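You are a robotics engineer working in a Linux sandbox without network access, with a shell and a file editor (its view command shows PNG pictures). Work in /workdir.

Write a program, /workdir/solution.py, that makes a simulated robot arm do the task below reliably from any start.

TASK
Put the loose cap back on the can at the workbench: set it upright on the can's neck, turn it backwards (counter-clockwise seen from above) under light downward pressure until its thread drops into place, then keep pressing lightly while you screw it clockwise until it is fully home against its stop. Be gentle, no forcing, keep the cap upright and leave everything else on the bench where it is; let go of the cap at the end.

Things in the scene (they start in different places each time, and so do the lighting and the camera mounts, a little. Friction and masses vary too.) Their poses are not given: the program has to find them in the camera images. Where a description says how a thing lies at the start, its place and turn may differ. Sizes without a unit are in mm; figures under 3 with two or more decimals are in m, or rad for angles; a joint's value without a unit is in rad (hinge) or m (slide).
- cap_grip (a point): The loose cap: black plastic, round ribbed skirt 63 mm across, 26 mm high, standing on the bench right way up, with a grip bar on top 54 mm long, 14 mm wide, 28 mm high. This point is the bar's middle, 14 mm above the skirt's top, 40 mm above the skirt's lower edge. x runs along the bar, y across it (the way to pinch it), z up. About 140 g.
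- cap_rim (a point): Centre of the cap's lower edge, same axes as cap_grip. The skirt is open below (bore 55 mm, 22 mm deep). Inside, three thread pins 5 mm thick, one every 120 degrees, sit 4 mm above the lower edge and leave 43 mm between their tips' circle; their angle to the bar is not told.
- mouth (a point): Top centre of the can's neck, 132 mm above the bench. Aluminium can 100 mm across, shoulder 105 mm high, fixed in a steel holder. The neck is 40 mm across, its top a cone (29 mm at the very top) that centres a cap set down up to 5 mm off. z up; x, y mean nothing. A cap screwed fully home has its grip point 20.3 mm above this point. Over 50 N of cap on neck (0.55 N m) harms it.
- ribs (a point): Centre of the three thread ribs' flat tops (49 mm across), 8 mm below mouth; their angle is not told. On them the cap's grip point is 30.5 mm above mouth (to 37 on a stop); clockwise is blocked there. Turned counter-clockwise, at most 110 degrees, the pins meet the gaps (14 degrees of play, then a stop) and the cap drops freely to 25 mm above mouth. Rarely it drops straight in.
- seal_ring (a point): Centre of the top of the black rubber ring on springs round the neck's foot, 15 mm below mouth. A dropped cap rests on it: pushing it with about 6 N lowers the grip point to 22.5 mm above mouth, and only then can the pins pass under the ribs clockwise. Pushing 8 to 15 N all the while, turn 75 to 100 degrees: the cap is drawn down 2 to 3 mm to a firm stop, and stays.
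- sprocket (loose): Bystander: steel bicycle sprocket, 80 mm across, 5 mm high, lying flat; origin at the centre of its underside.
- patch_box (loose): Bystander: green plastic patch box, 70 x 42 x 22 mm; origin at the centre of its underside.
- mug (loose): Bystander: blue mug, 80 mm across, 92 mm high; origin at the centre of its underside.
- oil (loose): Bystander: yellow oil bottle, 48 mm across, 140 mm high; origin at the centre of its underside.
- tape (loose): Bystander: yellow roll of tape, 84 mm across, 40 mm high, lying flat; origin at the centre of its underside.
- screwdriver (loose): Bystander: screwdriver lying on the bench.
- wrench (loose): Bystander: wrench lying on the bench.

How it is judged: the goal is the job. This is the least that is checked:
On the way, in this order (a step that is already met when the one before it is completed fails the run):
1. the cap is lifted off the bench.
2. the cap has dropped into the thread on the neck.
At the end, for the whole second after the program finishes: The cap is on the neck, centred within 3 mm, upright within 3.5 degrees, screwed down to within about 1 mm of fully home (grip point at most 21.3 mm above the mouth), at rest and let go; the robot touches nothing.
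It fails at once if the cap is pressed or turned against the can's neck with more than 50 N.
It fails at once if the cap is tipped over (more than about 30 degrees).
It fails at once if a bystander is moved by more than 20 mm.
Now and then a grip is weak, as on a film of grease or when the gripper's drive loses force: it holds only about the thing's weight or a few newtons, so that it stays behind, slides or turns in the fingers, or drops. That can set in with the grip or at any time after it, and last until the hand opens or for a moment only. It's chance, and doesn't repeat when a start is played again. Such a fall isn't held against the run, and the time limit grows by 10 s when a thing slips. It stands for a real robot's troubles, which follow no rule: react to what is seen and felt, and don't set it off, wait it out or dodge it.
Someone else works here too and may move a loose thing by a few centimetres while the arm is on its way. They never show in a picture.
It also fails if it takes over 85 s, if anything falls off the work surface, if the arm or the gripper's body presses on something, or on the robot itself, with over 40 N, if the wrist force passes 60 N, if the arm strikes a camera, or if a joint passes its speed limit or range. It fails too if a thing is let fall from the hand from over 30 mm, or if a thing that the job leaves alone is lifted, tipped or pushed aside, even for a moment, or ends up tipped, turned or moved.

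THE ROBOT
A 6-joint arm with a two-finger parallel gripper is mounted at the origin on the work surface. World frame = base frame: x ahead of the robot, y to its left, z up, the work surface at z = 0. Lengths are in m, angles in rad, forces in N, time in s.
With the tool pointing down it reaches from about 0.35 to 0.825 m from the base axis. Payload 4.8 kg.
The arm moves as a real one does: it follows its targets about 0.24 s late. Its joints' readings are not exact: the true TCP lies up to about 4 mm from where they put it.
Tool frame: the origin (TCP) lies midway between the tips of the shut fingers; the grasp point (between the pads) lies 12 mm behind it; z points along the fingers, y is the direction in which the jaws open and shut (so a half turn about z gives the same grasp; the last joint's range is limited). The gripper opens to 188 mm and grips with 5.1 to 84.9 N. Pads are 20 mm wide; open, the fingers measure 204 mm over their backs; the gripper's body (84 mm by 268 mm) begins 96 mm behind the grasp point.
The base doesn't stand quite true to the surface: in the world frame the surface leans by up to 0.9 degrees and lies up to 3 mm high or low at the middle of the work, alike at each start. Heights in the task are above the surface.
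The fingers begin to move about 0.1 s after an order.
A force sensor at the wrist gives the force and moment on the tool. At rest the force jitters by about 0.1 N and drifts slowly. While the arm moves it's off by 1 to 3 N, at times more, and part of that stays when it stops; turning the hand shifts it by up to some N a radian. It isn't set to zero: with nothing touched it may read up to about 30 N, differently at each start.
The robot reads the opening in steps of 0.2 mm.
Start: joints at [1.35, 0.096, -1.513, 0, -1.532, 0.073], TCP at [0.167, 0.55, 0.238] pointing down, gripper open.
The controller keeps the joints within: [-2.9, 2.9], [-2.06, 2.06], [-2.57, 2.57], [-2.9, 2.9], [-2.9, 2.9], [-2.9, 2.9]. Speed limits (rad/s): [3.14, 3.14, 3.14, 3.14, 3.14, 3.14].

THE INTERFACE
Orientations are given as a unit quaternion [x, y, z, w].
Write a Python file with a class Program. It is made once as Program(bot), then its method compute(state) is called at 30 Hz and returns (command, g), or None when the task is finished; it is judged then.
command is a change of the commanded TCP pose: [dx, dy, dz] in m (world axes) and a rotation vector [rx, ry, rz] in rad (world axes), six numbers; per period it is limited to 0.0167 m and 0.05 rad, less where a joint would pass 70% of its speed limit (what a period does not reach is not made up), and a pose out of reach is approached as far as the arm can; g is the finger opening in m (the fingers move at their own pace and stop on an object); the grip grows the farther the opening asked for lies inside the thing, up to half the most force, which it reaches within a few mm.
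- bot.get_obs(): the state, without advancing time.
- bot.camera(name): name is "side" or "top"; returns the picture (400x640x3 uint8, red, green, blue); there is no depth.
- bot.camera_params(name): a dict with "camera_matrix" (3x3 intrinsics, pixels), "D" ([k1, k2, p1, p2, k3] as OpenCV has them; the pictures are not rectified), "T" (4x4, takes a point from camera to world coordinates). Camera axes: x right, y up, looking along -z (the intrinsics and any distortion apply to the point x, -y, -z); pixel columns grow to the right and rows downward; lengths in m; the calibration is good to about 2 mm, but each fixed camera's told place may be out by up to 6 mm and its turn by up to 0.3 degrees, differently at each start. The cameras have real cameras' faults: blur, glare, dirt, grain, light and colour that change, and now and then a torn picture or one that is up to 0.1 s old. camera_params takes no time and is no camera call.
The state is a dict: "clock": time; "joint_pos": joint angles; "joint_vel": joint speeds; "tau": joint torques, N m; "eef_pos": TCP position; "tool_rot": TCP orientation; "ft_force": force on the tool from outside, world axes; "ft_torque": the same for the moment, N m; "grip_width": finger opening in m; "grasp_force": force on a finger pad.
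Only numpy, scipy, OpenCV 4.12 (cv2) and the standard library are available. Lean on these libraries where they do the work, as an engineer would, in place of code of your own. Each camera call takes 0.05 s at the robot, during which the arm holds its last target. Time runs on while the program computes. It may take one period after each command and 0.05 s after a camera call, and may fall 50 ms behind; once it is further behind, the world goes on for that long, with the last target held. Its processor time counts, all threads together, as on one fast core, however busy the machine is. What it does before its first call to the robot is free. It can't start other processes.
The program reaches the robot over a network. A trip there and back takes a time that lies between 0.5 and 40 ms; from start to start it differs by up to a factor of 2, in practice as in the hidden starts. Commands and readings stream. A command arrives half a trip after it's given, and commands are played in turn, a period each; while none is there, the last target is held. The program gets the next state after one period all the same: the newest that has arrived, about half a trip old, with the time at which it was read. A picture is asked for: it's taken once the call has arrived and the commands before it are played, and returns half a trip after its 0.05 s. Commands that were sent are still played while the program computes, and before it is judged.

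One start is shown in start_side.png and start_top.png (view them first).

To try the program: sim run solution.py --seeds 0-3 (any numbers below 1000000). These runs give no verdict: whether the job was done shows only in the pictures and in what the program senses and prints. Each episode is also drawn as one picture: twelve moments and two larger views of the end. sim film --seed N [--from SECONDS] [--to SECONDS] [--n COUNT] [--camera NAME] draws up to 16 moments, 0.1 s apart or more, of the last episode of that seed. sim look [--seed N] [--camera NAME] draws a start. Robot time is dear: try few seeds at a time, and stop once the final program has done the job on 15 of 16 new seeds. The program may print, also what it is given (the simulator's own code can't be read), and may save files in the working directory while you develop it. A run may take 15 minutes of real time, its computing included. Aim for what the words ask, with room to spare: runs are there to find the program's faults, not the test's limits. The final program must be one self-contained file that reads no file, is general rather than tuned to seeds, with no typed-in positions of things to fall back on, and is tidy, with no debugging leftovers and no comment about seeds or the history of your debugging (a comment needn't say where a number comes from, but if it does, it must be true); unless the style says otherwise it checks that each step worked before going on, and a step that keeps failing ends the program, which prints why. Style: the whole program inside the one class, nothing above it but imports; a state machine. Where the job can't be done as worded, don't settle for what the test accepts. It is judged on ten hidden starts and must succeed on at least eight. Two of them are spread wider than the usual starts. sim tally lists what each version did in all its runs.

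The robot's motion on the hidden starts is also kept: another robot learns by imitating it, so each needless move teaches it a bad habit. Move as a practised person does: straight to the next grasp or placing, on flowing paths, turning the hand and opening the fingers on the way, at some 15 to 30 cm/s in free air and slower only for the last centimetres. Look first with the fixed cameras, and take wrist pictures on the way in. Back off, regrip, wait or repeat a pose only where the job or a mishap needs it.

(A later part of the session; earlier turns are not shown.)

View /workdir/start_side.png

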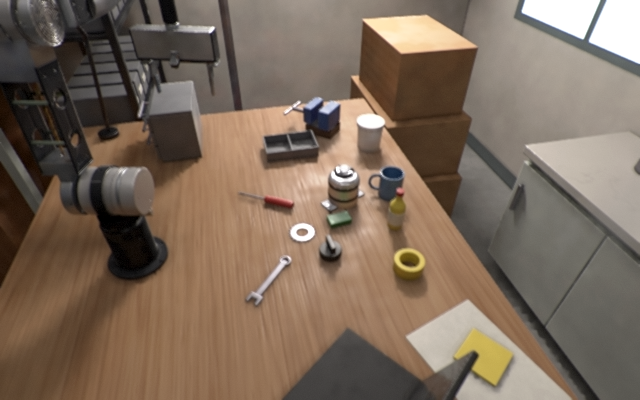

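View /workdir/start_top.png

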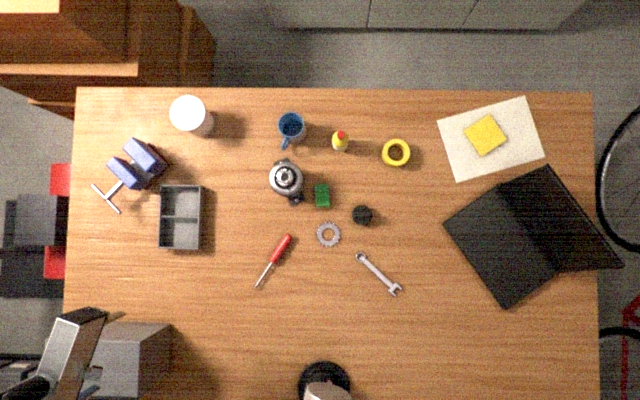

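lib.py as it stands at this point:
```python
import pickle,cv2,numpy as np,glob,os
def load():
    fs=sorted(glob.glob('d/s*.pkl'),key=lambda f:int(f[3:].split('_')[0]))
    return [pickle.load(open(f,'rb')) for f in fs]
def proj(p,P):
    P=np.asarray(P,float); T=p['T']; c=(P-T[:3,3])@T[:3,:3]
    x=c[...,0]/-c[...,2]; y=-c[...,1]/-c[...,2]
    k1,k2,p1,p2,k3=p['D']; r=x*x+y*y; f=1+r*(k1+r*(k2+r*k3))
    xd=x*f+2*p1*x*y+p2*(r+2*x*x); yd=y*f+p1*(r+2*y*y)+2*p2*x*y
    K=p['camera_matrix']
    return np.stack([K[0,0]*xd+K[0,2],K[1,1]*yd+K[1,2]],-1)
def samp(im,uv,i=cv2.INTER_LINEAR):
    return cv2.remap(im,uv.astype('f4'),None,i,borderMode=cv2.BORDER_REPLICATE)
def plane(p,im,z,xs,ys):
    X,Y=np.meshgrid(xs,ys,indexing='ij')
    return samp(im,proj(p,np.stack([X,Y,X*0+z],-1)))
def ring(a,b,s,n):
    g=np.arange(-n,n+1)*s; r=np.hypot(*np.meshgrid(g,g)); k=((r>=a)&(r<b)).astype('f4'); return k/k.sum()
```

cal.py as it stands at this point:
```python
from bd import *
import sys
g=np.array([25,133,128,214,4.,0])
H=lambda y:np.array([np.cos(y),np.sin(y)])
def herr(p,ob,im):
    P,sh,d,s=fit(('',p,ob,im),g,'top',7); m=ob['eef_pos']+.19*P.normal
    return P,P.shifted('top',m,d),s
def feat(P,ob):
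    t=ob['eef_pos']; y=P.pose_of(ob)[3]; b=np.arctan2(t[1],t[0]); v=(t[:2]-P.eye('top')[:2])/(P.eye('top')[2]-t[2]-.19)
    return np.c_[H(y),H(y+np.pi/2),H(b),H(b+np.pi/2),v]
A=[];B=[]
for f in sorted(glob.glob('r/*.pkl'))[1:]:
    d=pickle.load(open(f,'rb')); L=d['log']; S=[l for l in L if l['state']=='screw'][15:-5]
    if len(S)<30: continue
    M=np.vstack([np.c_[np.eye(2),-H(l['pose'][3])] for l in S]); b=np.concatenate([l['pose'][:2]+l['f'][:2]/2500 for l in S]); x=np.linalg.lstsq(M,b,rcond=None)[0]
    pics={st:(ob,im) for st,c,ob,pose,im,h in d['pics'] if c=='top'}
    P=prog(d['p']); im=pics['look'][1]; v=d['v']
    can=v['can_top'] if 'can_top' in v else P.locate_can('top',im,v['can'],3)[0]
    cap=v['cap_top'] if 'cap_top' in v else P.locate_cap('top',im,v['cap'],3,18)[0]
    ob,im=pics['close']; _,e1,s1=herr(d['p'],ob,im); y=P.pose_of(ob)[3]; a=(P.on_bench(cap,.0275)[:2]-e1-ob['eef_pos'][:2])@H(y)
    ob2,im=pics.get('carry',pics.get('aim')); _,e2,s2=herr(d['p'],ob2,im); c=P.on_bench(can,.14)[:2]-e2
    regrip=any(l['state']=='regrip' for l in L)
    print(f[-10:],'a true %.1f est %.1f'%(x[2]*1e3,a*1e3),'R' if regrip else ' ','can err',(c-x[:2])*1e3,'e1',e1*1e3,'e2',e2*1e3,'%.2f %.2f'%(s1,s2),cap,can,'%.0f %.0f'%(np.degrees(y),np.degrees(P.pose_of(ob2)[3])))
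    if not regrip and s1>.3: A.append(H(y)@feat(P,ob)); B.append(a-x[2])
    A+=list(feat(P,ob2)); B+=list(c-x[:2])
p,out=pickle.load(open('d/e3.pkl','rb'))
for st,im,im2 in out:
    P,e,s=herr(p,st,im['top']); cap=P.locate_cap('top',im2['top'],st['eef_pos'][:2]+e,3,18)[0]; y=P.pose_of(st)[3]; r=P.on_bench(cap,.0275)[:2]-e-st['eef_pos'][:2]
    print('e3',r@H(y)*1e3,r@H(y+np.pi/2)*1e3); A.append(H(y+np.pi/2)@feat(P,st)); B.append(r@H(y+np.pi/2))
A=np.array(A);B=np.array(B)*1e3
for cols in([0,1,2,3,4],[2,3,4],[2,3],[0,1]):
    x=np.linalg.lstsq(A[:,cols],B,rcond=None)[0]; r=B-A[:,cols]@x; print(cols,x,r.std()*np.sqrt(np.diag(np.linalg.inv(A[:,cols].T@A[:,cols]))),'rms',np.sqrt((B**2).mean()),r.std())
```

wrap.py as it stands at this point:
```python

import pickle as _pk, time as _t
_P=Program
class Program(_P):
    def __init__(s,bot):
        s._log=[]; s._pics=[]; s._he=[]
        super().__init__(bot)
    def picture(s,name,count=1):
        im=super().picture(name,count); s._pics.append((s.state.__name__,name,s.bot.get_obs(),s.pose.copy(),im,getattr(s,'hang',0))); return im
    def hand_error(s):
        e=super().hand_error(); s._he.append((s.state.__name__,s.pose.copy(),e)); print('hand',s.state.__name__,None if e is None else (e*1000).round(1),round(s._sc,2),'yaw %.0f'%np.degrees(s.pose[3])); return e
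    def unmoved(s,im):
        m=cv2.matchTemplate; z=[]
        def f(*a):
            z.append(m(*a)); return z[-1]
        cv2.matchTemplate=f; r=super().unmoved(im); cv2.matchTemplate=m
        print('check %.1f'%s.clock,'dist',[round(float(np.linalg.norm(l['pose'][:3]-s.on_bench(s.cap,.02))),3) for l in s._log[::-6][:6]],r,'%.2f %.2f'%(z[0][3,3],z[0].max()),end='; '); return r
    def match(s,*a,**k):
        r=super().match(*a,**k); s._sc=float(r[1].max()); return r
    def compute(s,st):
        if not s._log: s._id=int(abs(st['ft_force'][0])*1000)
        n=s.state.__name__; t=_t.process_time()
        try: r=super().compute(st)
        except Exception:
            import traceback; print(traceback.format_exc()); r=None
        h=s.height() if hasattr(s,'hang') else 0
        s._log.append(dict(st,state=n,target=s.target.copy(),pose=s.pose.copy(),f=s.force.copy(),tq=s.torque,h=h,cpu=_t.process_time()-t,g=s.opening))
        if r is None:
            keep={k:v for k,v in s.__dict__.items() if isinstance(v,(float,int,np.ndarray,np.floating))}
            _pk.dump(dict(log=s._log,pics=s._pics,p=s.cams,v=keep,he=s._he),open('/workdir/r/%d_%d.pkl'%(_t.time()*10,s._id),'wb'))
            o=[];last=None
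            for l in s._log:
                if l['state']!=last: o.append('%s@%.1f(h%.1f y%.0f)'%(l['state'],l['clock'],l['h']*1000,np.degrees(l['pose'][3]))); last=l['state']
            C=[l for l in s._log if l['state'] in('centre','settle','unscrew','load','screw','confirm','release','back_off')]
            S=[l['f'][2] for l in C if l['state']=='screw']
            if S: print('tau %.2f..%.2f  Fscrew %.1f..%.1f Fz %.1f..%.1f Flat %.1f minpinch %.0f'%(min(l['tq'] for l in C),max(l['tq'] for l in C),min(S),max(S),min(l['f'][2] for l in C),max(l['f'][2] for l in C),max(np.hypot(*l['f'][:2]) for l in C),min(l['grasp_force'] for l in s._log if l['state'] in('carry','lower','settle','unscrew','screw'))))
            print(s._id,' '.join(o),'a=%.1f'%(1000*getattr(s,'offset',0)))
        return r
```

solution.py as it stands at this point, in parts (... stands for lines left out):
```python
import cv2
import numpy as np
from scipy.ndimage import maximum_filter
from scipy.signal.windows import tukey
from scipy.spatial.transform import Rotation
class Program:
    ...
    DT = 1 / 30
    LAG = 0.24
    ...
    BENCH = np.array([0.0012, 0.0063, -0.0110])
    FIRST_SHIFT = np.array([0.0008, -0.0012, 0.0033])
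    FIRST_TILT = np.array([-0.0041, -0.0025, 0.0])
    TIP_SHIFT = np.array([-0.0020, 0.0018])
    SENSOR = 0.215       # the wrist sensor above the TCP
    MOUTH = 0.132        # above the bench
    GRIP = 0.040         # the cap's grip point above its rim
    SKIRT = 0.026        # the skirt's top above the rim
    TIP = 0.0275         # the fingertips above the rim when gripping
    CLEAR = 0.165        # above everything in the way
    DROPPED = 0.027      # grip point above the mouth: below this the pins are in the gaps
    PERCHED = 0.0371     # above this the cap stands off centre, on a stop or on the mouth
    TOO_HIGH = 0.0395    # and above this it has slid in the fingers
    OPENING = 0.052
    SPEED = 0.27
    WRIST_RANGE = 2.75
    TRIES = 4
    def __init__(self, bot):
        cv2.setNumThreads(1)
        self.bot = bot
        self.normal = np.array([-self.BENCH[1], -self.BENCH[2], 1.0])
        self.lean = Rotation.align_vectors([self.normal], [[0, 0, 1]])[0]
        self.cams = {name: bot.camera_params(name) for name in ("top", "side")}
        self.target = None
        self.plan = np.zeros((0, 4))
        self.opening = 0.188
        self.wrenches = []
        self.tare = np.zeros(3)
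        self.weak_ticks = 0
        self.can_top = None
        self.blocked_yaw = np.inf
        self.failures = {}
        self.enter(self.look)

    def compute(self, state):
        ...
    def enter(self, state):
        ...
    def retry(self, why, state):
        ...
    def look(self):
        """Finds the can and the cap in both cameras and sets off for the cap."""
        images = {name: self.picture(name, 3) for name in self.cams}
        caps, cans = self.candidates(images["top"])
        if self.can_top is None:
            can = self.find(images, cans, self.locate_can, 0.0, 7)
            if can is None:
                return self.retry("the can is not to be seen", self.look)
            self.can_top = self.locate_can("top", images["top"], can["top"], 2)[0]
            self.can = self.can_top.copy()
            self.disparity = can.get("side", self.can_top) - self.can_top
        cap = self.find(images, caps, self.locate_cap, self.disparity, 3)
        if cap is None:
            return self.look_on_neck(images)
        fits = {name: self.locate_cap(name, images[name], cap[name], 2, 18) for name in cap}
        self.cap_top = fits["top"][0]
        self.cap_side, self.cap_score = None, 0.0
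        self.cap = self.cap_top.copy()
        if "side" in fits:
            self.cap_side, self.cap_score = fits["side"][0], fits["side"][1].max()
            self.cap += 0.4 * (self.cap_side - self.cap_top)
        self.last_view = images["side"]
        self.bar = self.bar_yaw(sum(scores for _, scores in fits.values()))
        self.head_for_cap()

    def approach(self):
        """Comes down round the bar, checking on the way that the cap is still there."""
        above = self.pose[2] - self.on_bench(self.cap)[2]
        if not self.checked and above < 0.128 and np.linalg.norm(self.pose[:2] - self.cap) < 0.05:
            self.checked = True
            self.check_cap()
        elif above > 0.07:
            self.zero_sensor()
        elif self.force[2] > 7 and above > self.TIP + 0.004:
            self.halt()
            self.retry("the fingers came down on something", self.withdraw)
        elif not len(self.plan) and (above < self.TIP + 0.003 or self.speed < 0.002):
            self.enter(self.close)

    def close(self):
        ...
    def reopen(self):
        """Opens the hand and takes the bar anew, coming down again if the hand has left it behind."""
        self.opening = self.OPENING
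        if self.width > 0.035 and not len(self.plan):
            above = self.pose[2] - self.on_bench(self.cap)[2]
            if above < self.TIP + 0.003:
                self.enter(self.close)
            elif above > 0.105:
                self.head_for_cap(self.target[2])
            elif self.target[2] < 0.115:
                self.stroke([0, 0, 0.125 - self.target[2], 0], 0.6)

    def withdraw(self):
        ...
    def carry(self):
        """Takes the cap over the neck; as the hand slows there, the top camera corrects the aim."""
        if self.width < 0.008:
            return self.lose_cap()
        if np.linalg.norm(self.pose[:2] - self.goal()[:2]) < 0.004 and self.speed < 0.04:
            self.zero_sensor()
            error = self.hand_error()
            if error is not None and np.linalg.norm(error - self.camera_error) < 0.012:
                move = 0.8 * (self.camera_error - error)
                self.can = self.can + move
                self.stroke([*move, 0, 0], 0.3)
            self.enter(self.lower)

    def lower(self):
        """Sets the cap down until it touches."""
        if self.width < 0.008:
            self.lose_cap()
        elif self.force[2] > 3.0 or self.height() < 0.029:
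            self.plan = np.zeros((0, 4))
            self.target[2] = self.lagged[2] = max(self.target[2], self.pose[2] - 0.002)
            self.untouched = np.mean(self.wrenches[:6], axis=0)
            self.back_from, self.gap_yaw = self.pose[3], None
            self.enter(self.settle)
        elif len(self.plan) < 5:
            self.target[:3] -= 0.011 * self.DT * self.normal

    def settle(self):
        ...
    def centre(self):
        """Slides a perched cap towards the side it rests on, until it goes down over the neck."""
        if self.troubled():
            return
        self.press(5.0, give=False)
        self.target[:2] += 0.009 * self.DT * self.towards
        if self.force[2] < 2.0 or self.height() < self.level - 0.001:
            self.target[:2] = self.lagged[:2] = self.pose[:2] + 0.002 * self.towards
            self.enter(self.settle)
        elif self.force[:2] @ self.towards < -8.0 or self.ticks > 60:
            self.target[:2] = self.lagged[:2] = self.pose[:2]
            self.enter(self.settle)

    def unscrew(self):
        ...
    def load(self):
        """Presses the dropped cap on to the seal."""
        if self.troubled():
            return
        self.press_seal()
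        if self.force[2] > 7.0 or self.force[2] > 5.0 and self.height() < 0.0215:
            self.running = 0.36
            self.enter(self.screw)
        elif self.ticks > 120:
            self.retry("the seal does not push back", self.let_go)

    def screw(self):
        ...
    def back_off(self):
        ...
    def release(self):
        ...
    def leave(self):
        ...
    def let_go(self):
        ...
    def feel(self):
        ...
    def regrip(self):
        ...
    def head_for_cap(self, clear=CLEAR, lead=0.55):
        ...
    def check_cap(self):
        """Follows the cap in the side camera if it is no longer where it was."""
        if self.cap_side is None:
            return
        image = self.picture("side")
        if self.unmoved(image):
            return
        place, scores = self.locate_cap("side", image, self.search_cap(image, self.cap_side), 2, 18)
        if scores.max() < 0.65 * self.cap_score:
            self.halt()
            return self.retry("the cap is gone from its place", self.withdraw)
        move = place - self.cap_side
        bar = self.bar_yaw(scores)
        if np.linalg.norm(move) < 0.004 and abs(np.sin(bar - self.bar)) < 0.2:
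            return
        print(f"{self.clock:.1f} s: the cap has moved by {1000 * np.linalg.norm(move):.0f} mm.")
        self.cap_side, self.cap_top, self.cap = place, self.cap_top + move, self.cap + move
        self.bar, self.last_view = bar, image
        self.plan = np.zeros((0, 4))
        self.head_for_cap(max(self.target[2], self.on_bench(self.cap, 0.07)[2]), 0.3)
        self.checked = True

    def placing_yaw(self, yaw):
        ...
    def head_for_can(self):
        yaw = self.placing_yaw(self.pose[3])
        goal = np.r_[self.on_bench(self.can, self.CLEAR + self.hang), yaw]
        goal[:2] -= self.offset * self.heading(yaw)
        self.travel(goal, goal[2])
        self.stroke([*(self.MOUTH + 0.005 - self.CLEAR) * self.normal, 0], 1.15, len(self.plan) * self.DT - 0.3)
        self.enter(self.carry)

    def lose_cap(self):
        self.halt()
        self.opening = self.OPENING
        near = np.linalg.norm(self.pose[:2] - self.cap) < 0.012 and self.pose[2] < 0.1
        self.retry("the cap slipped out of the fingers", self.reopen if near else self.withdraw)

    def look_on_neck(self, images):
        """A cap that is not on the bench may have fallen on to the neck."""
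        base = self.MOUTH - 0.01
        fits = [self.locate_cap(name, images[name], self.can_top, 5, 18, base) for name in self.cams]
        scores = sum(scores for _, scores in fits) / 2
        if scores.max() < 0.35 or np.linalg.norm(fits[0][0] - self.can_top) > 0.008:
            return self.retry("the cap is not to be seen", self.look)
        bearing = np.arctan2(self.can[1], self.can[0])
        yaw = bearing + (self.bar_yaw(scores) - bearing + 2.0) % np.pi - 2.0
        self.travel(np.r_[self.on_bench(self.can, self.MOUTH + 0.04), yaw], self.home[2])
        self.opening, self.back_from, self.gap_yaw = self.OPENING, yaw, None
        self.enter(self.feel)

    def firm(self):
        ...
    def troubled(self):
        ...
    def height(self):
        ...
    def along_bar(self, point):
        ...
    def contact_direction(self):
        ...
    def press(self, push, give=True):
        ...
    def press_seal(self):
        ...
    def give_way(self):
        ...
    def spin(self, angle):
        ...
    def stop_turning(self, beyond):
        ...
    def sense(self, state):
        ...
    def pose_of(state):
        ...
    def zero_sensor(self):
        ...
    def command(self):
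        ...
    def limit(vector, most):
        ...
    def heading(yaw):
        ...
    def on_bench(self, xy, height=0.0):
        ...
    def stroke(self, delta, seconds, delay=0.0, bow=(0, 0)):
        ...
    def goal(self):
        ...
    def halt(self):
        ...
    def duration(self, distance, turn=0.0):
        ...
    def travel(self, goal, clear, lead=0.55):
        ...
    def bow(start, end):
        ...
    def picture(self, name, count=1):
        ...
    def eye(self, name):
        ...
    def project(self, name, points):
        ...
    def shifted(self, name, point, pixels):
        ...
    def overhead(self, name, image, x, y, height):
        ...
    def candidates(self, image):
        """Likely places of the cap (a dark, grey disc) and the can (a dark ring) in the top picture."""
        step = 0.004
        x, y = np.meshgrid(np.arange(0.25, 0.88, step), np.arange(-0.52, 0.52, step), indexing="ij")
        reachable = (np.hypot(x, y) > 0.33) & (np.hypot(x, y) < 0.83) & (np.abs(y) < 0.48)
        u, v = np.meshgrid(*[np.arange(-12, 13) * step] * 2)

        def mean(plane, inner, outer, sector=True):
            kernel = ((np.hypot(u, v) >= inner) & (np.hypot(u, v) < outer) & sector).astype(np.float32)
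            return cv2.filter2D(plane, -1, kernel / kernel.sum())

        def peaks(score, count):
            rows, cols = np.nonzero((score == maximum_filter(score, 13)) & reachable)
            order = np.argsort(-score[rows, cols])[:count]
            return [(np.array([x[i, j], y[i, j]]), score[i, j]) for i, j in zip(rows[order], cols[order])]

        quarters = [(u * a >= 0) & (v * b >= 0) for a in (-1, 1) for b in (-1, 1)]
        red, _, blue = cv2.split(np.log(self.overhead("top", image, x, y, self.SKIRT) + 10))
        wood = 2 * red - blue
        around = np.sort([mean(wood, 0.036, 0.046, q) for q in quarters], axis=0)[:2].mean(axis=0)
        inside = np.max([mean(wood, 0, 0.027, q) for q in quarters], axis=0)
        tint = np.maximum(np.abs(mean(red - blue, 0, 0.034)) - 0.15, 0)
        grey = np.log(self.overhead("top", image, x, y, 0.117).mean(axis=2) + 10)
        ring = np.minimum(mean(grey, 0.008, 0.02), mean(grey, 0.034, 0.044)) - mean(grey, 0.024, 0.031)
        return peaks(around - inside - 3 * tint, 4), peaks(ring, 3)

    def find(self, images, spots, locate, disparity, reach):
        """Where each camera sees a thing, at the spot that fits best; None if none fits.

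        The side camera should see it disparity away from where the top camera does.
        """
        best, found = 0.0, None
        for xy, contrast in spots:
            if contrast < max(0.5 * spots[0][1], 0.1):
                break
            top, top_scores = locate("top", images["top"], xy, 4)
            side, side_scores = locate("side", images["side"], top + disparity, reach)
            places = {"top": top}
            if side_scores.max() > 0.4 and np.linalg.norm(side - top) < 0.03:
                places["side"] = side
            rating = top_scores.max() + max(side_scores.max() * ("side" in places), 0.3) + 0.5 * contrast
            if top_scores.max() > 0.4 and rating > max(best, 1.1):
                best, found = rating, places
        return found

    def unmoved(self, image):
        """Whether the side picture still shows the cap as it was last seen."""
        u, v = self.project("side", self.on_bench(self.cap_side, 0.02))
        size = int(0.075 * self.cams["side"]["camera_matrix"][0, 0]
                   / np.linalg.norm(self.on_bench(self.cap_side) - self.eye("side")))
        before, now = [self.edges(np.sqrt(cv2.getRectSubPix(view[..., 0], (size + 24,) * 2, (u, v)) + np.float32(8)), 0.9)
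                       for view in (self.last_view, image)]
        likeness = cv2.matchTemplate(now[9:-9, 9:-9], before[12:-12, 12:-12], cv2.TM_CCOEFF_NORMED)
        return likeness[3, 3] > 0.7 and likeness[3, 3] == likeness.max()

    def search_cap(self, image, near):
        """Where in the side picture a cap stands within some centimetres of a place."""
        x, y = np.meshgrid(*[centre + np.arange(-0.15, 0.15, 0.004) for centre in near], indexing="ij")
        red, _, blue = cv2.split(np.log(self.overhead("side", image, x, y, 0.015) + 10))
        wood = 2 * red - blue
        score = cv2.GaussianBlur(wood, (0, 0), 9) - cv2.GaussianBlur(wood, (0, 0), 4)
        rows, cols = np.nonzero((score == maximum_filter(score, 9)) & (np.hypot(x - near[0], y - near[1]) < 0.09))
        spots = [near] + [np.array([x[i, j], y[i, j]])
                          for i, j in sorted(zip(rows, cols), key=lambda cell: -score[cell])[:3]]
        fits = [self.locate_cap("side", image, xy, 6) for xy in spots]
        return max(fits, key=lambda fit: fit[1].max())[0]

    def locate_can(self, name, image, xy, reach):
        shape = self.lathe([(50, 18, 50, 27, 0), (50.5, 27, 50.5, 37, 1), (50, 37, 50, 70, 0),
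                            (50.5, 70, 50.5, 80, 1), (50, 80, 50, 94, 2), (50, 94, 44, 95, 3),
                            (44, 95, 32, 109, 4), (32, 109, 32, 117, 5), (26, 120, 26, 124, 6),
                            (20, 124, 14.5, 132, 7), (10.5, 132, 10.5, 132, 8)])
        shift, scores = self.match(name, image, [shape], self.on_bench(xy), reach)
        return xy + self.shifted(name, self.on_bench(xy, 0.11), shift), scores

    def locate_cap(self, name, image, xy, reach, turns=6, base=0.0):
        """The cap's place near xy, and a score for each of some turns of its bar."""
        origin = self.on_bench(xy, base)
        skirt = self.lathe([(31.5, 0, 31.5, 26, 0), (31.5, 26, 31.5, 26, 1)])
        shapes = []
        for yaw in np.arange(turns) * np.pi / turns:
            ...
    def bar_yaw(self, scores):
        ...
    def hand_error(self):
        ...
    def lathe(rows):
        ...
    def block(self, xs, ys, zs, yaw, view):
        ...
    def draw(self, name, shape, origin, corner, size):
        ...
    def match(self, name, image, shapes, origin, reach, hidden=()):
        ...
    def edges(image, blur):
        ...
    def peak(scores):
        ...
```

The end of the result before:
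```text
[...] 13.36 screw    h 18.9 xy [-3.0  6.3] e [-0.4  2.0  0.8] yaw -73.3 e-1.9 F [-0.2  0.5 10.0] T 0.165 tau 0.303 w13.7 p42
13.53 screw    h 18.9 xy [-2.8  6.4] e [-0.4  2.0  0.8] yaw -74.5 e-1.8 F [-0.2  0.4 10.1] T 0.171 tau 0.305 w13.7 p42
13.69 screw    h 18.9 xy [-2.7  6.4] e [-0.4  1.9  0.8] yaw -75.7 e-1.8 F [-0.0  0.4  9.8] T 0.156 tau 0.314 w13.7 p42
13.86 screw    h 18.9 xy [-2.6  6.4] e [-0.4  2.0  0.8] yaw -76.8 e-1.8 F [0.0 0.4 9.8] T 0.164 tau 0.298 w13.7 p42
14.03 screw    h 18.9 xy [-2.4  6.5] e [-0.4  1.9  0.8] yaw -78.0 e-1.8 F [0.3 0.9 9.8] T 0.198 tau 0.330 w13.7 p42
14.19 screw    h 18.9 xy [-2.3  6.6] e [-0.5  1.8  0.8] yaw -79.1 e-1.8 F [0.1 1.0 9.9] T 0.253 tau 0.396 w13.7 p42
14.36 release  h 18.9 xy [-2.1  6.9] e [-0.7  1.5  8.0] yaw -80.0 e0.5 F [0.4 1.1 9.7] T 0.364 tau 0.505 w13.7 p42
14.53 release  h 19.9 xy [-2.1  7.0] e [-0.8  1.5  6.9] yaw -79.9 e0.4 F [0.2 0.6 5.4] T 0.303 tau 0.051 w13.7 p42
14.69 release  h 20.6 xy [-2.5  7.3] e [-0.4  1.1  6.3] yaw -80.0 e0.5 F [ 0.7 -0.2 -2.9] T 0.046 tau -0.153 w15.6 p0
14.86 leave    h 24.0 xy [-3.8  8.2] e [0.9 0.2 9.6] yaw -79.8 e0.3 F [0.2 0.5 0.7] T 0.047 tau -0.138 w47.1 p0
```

```bash
cd /workdir; export OMP_NUM_THREADS=1 OPENBLAS_NUM_THREADS=1; python3 - <<'E'
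s=open('cal.py').read()
s=s.replace("    if not regrip and s1>.3:","""    if not regrip and s1>.3:
        T=lambda ob:(lambda b:-.002*H(b)+.0018*H(b+np.pi/2))(np.arctan2(*ob['eef_pos'][1::-1])); y2=P.pose_of(ob2)[3]; aa=a-T(ob)@H(y)
        W.append([P.on_bench(can,.14)[:2]-(w*(e2+T(ob2))+(1-w)*(e1+T(ob)))-x[:2]-(aa-x[2])*H(y2) for w in(0,.3,.5,.7,1)])
    if not regrip and s1>.3:""").replace("A=[];B=[]","A=[];B=[];W=[]")
s+="\nW=np.linalg.norm(np.array(W),axis=2)*1e3;print(W.T,np.sqrt((W**2).mean(0)))"
open('cal2.py','w').write(s)
s=open('solution.py').read()
s=s.replace("""            self.running = 0.36
""","").replace("""        self.blocked_yaw = np.inf
""","""        self.blocked_yaw = np.inf
        self.running = 0.36
""")
open('solution.py','w').write(s)
E
python3 cal2.py | tail -5
cat > inj.py <<'E'

_Q=Program
class Program(_Q):
    n=0
    def compute(s,st):
        r=super().compute(st)
        if r is not None and s.state==s.carry:
            away=np.linalg.norm(s.pose[:2]-s.cap)
            if s.n==0 and s.ticks>=1:
                if s.pose[2]<.07: return r[0],.019
                s.n=1
            elif s.n==1 and s.failures and s.ticks>=2:
                if s.pose[2]>.075: s.n=2;s.k=0
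            elif s.n==2:
                s.k+=1
                if s.k<4: return r[0],.02
                s.n=3
        return r
E
cat solution.py wrap.py inj.py > dev2.py; sim run dev2.py --seeds 16
```

```text
[[0.82 1.25 0.98 5.07 2.5  4.22 2.11 0.63 4.2  3.19 2.6  4.41 3.47]
 [0.34 0.81 0.56 3.84 1.22 4.51 2.1  0.46 4.34 2.5  2.53 4.24 3.82]
 [0.76 0.83 0.43 3.1  0.71 4.7  2.1  0.47 4.44 2.04 2.53 4.13 4.13]
 [1.31 1.11 0.53 2.5  1.14 4.9  2.1  0.58 4.55 1.58 2.57 4.04 4.49]
 [2.17 1.73 0.93 2.13 2.41 5.2  2.09 0.84 4.72 0.9  2.7  3.9  5.1 ]] [3.09 2.86 2.81 2.85 3.07]
seed 16: ran (34.15 s, 0.41 s of it while the program computed)
  peaks (forces smoothed over 0.04 s; joint_speed as a share of its limit): {'wrist_N': 14.69, 'joint_speed': 0.26}; upsets: ['cap was moved 20 mm at 2.4 s']
  printed:
    check 3.2 dist [0.108, 0.141, 0.175, 0.212, 0.257, 0.301] False -0.04 0.45; 3.2 s: the cap has moved by 20 mm.
    hand close [-3.6 -2.7] 0.65 yaw 51
    5.7 s: the cap slipped out of the fingers; trying again.
    check 12.0 dist [0.113, 0.145, 0.179, 0.216, 0.261, 0.306] True 1.00 1.00; hand close [-3.7 -2.7] 0.66 yaw 51
    14.2 s: the cap slipped out of the fingers; trying again.
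    check 20.4 dist [0.113, 0.145, 0.179, 0.216, 0.26, 0.306] True 1.00 1.00; hand close [-3.6 -4.9] 0.68 yaw 51
    hand carry [-6.6 -2. ] 0.54 yaw 2
    The cap is screwed home.
    tau -0.21..0.53  Fscrew 7.1..15.1 Fz -2.0..15.1 Flat 4.5 minpinch 0
    9192 look@0.0(h0.0 y73) approach@0.5(h0.0 y73) close@4.7(h0.0 y51) carry@5.0(h-95.9 y50) withdraw@5.8(h5.4 y49) look@8.8(h111.7 y73) approach@9.3(h111.2 y73) close@12.9(h-93.7 y51) carry@13.3(h-95.9 y51) withdraw@14.2(h36.4 y46) look@17.1(h112.0 y73) approach@17.6(h111.2 y73) close@21.3(h-93.4 y51) carry@21.6(h-95.6 y51) lower@23.9(h61.7 y2) settle@25.9(h30.4 y1) unscrew@26.1(h30.3 y1) settle@26.6(h28.3 y11) load@26.9(h26.7 y14) screw@27.5(h21.4 y14) release@31.6(h19.0 y-74) leave@32.0(h22.9 y-74) a=6.6
seed 16 drawn, picture: /workdir/pics/film_42_16.png
1 run
```

```bash
cd /workdir; export OMP_NUM_THREADS=1 OPENBLAS_NUM_THREADS=1; python3 - <<'E'
s=open('solution.py').read()
def rep(a,b):
    global s
    assert s.count(a)==1,a
    s=s.replace(a,b)
def between(a,b,new):
    global s
    i=s.index(a); j=s.index(b,i); s=s[:i]+new+s[j:]
rep("move = 0.8 * (self.camera_error - error)","move = 0.6 * (self.camera_error - error)")
rep("""        cap = self.find(images, caps, self.locate_cap, self.disparity, 3)
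""","""        caps = [spot for spot in caps if np.linalg.norm(spot[0] - self.can_top) > 0.075]
        cap = self.find(images, caps, self.locate_cap, self.disparity, 3)
""")
rep("""        elif above > 0.07:
            self.zero_sensor()
        elif self.force[2] > 7 and above > self.TIP + 0.004:
            self.halt()
            self.retry("the fingers came down on something", self.withdraw)
""","""        elif self.ticks > 8 and above > self.TIP + 0.004 and self.force[2] > (7 if above < 0.07 else 14):
            self.halt()
            self.retry("the fingers came down on something", self.withdraw)
        elif above > 0.07:
            self.zero_sensor()
""")
rep("""            elif above > 0.105:
                self.head_for_cap(self.target[2])
""","""            elif above > 0.105 and self.ticks > 10:
                self.head_for_cap(self.target[2])
""")
rep("""        if self.width < 0.008:
            return self.lose_cap()
        if np.linalg.norm""","""        if self.width < 0.008:
            self.halt()
            near = np.linalg.norm(self.pose[:2] - self.cap) < 0.04
            self.retry("the cap slipped out of the fingers", self.reopen if near else self.withdraw)
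        elif np.linalg.norm""")
rep("""            self.enter(self.lower)
""","""            self.back_from, self.gap_yaw = self.pose[3], None
            self.enter(self.lower)
""")
rep("""            self.lose_cap()
""","""            self.retry("the cap fell on to the neck", self.let_go)
""")
rep("""            self.back_from, self.gap_yaw = self.pose[3], None
            self.enter(self.settle)""","""            self.enter(self.settle)""")
between("    def lose_cap(self):","    def look_on_neck(","")
rep("if self.unmoved(image):","if self.unchanged(image, self.cap_side):")
rep("np.linalg.norm(move) < 0.004 and","np.linalg.norm(move) < 0.003 and")
between("    def find(self,","    def locate_can(",'''    def find(self, images, spots, locate, disparity, reach):
        """Where each camera sees a thing, at the spot that fits best; None if none fits.

        The side camera should see it disparity away from where the top camera does.
        """
        best, found = 1.1, None
        for xy, contrast in spots:
            top, top_scores = locate("top", images["top"], xy, 4)
            if top_scores.max() < 0.38:
                continue
            side, side_scores = locate("side", images["side"], top + disparity, reach)
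            places = {"top": top}
            if side_scores.max() > 0.4 and np.linalg.norm(side - top) < 0.03:
                places["side"] = side
            rating = top_scores.max() + (side_scores.max() if "side" in places else 0.35) + 0.5 * contrast
            if rating > best:
                best, found = rating, places
            if best > 1.55:
                break
        return found

    def unchanged(self, image, xy):
        """Whether a place in the side picture looks as it did when the cap was last seen."""
        point = self.on_bench(xy, 0.02)
        size = 24 + int(0.075 * self.cams["side"]["camera_matrix"][0, 0] / np.linalg.norm(point - self.eye("side")))
        patches = [cv2.getRectSubPix(view, (size, size), tuple(self.project("side", point)))[..., 0]
                   for view in (self.last_view, image)]
        before, now = [self.edges(np.sqrt(patch + np.float32(8)), 0.9) for patch in patches]
        likeness = cv2.matchTemplate(now[9:-9, 9:-9], before[12:-12, 12:-12], cv2.TM_CCOEFF_NORMED)
        return likeness[3, 3] > 0.7 and likeness[3, 3] == likeness.max()

    def search_cap(self, image, near):
        """Where in the side picture a cap has come to stand within some centimetres of a place."""
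        x, y = np.meshgrid(*[centre + np.arange(-0.15, 0.15, 0.004) for centre in near], indexing="ij")
        red, _, blue = cv2.split(np.log(self.overhead("side", image, x, y, 0.015) + 10))
        wood = 2 * red - blue
        score = cv2.GaussianBlur(wood, (0, 0), 9) - cv2.GaussianBlur(wood, (0, 0), 4)
        spots = self.peaks(score, x, y, np.hypot(x - near[0], y - near[1]) < 0.09, 4)
        spots = [near] + [xy for xy, _ in spots if not self.unchanged(image, xy)][:2]
        fits = [self.locate_cap("side", image, xy, 6) for xy in spots]
        return max(fits, key=lambda fit: fit[1].max())[0]

    @staticmethod
    def peaks(score, x, y, allowed, count):
        """The highest local maxima of a score on a grid: (place, score)."""
        rows, cols = np.nonzero((score == maximum_filter(score, 11)) & allowed)
        order = np.argsort(-score[rows, cols])[:count]
        return [(np.array([x[i, j], y[i, j]]), score[i, j]) for i, j in zip(rows[order], cols[order])]

''')
between("        def peaks(score, count):","        quarters =","")
rep("return peaks(around - inside - 3 * tint, 4), peaks(ring, 3)","return (self.peaks(around - inside - 3 * tint, x, y, reachable, 8),\n                self.peaks(ring, x, y, reachable, 8))")
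open('solution.py','w').write(s)
s=open('wrap.py').read()
s=s.replace("def unmoved(s,im):","def unchanged(s,im,xy):\n        if xy is not s.cap_side: return super().unchanged(im,xy)").replace("super().unmoved(im)","super().unchanged(im,xy)")
s=s.replace("'dist',[round(float(np.linalg.norm(l['pose'][:3]-s.on_bench(s.cap,.02))),3) for l in s._log[::-6][:6]],","")
open('wrap.py','w').write(s)
E
cat > stress.py <<'E'
from lib import *
import time,solution,io,contextlib
rng=np.random.default_rng(0); bad=0;n=0;T=[]
for k,d in enumerate(load()):
    def run(f):
        class B:
            i=0
            def camera_params(s,n): return d['p'][n]
            def camera(s,n): s.i+=1; return f(n,d['im'][n][s.i%3])
        P=solution.Program(B()); t=time.time()
        with contextlib.redirect_stdout(io.StringIO()): P.compute(d['st'])
        T.append(time.time()-t); return P
    P0=run(lambda n,i:i)
    for mode in('hazecap','hazecan','grain','bright','dark','nocap'):
        def f(c,im):
            im=im.astype('f4')
            if mode[:4]=='haze':
                u=P0.project(c,P0.on_bench(P0.cap if mode=='hazecap' else P0.can,.05))+[8,5]; yy,xx=np.mgrid[:400,:640]
                a=(.55*np.exp(-((xx-u[0])**2+(yy-u[1])**2)/2/30**2))[...,None]; im=im*(1-a)+a*np.array([170,160,150])
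            if mode=='grain': im=im+rng.normal(0,12,im.shape)
            if mode=='bright': im=im*1.35
            if mode=='dark': im=im*[.5,.5,.62]
            im=np.clip(im,0,255).astype('u1')
            if mode=='nocap':
                m=np.zeros((400,640),'u1'); cv2.circle(m,tuple(P0.project(c,P0.on_bench(P0.cap,.026)).astype(int).tolist()),17,1,-1); im=cv2.inpaint(im,m,3,cv2.INPAINT_TELEA)
            return im
        P=run(f); n+=1
        if mode=='nocap':
            if P.state!=P.look: print(k,'false cap',P.state.__name__,getattr(P,'cap',None))
        elif P.state!=P.approach: print(k,mode,P.failures)
        else:
            e=[np.linalg.norm(P.cap_top-P0.cap_top)*1e3,np.linalg.norm(P.can_top-P0.can_top)*1e3,np.degrees(abs(np.arcsin(np.sin(P.bar-P0.bar))))]
            if max(e[:2])>2 or e[2]>8: print(k,mode,np.round(e,1))
print(n,np.mean(T),np.max(T))
E
python3 stress.py
cat > inj.py <<'E'

_Q=Program
class Program(_Q):
    n=0
    def look_on_neck(s,images):
        base=s.MOUTH-.01; print('neck',[(np.round((p-s.can_top)*1e3,1),q.round(2)) for p,q in [s.locate_cap(n,images[n],s.can_top,5,18,base) for n in s.cams]]); super().look_on_neck(images)
    def compute(s,st):
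        r=super().compute(st)
        if r is not None and s.state==s.carry and s.n==0:
            if s.pose[2]<.055: return r[0],.019
            s.n=1
        if s.state==s.unscrew and s.n==1:
            s.n=2; s.halt(); s.opening=.052; s.enter(s.hold)
        return r
    def hold(s):
        if s.ticks>10: s.enter(s.withdraw)
E
cat solution.py wrap.py inj.py > dev2.py; sim run dev2.py --seeds 17
```

```text
2 false cap feel None
3 false cap feel None
4 false cap feel None
5 false cap feel None
6 grain {}
6 false cap feel None
7 false cap feel None
9 bright {}
9 false cap approach [0.5166617  0.44060383]
10 bright {}
10 false cap feel None
11 false cap feel None
12 false cap feel None
13 false cap feel None
15 bright [3.2 0.1 0.7]
16 false cap feel None
17 false cap feel None
18 false cap feel None
19 false cap feel None
120 0.7083565814154489 3.1695334911346436
seed 17: ran (20.11 s, 0.88 s of it while the program computed)
  peaks (forces smoothed over 0.04 s; joint_speed as a share of its limit): {'wrist_N': 6.87, 'joint_speed': 0.34}
  printed:
    check 4.0 True 0.97 0.97; hand close [-7.2  4.7] 0.6 yaw 98
    5.9 s: the cap slipped out of the fingers; trying again.
    check 6.9 False 0.11 0.95; 6.9 s: the cap has moved by 9 mm.
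    hand close [-7.3  4.6] 0.6 yaw 97
    hand carry [-8.4  4.1] 0.47 yaw 45
    neck [(array([-1.4, -8.5]), array([0.65, 0.65, 0.66, 0.67, 0.69, 0.7 , 0.66, 0.64, 0.64, 0.64, 0.65,
           0.65, 0.65, 0.66, 0.66, 0.67, 0.65, 0.65], dtype=float32)), (array([ -1.7, -32.1]), array([0.43, 0.44, 0.44, 0.44, 0.44, 0.47, 0.48, 0.44, 0.38, 0.36, 0.35,
           0.36, 0.39, 0.39, 0.38, 0.37, 0.38, 0.4 ], dtype=float32))]
    16.6 s: the cap is not to be seen; trying again.
    neck [(array([-1.3, -8.5]), array([0.65, 0.65, 0.66, 0.67, 0.69, 0.7 , 0.66, 0.64, 0.64, 0.64, 0.65,
           0.66, 0.65, 0.66, 0.66, 0.67, 0.65, 0.65], dtype=float32)), (array([ -2.1, -27.5]), array([0.36, 0.38, 0.4 , 0.43, 0.43, 0.46, 0.46, 0.42, 0.36, 0.32, 0.31,
           0.33, 0.35, 0.35, 0.34, 0.33, 0.33, 0.33], dtype=float32))]
    17.2 s: the cap is not to be seen; trying again.
    neck [(array([-1.3, -8.5]), array([0.65, 0.65, 0.66, 0.67, 0.69, 0.7 , 0.66, 0.64, 0.63, 0.64, 0.65,
           0.65, 0.65, 0.65, 0.66, 0.66, 0.65, 0.65], dtype=float32)), (array([ -2.4, -27.5]), array([0.36, 0.38, 0.4 , 0.42, 0.43, 0.46, 0.46, 0.41, 0.35, 0.31, 0.31,
           0.32, 0.35, 0.35, 0.34, 0.33, 0.33, 0.34], dtype=float32))]
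    17.7 s: the cap is not to be seen; trying again.
    neck [(array([-1.4, -8.5]), array([0.65, 0.65, 0.66, 0.67, 0.69, 0.7 , 0.66, 0.64, 0.63, 0.64, 0.65,
           0.65, 0.65, 0.66, 0.66, 0.66, 0.65, 0.65], dtype=float32)), (array([ -2.1, -27.4]), array([0.36, 0.38, 0.4 , 0.42, 0.42, 0.45, 0.46, 0.42, 0.35, 0.32, 0.31,
           0.33, 0.35, 0.35, 0.35, 0.33, 0.33, 0.34], dtype=float32))]
    Giving up: the cap is not to be seen, 4 times.
    21198 look@0.0(h0.0 y73) approach@0.5(h0.0 y73) close@4.9(h0.0 y98) carry@5.3(h-87.6 y98) reopen@6.0(h-11.7 y97) approach@6.9(h-6.8 y97) close@8.4(h-85.7 y97) carry@8.8(h-87.7 y96) lower@11.5(h62.7 y45) settle@13.5(h30.2 y45) hold@13.7(h29.9 y46) withdraw@14.1(h28.2 y46) look@16.6(h118.3 y73) a=-0.5
seed 17 drawn, picture: /workdir/pics/film_43_17.png
1 run
```

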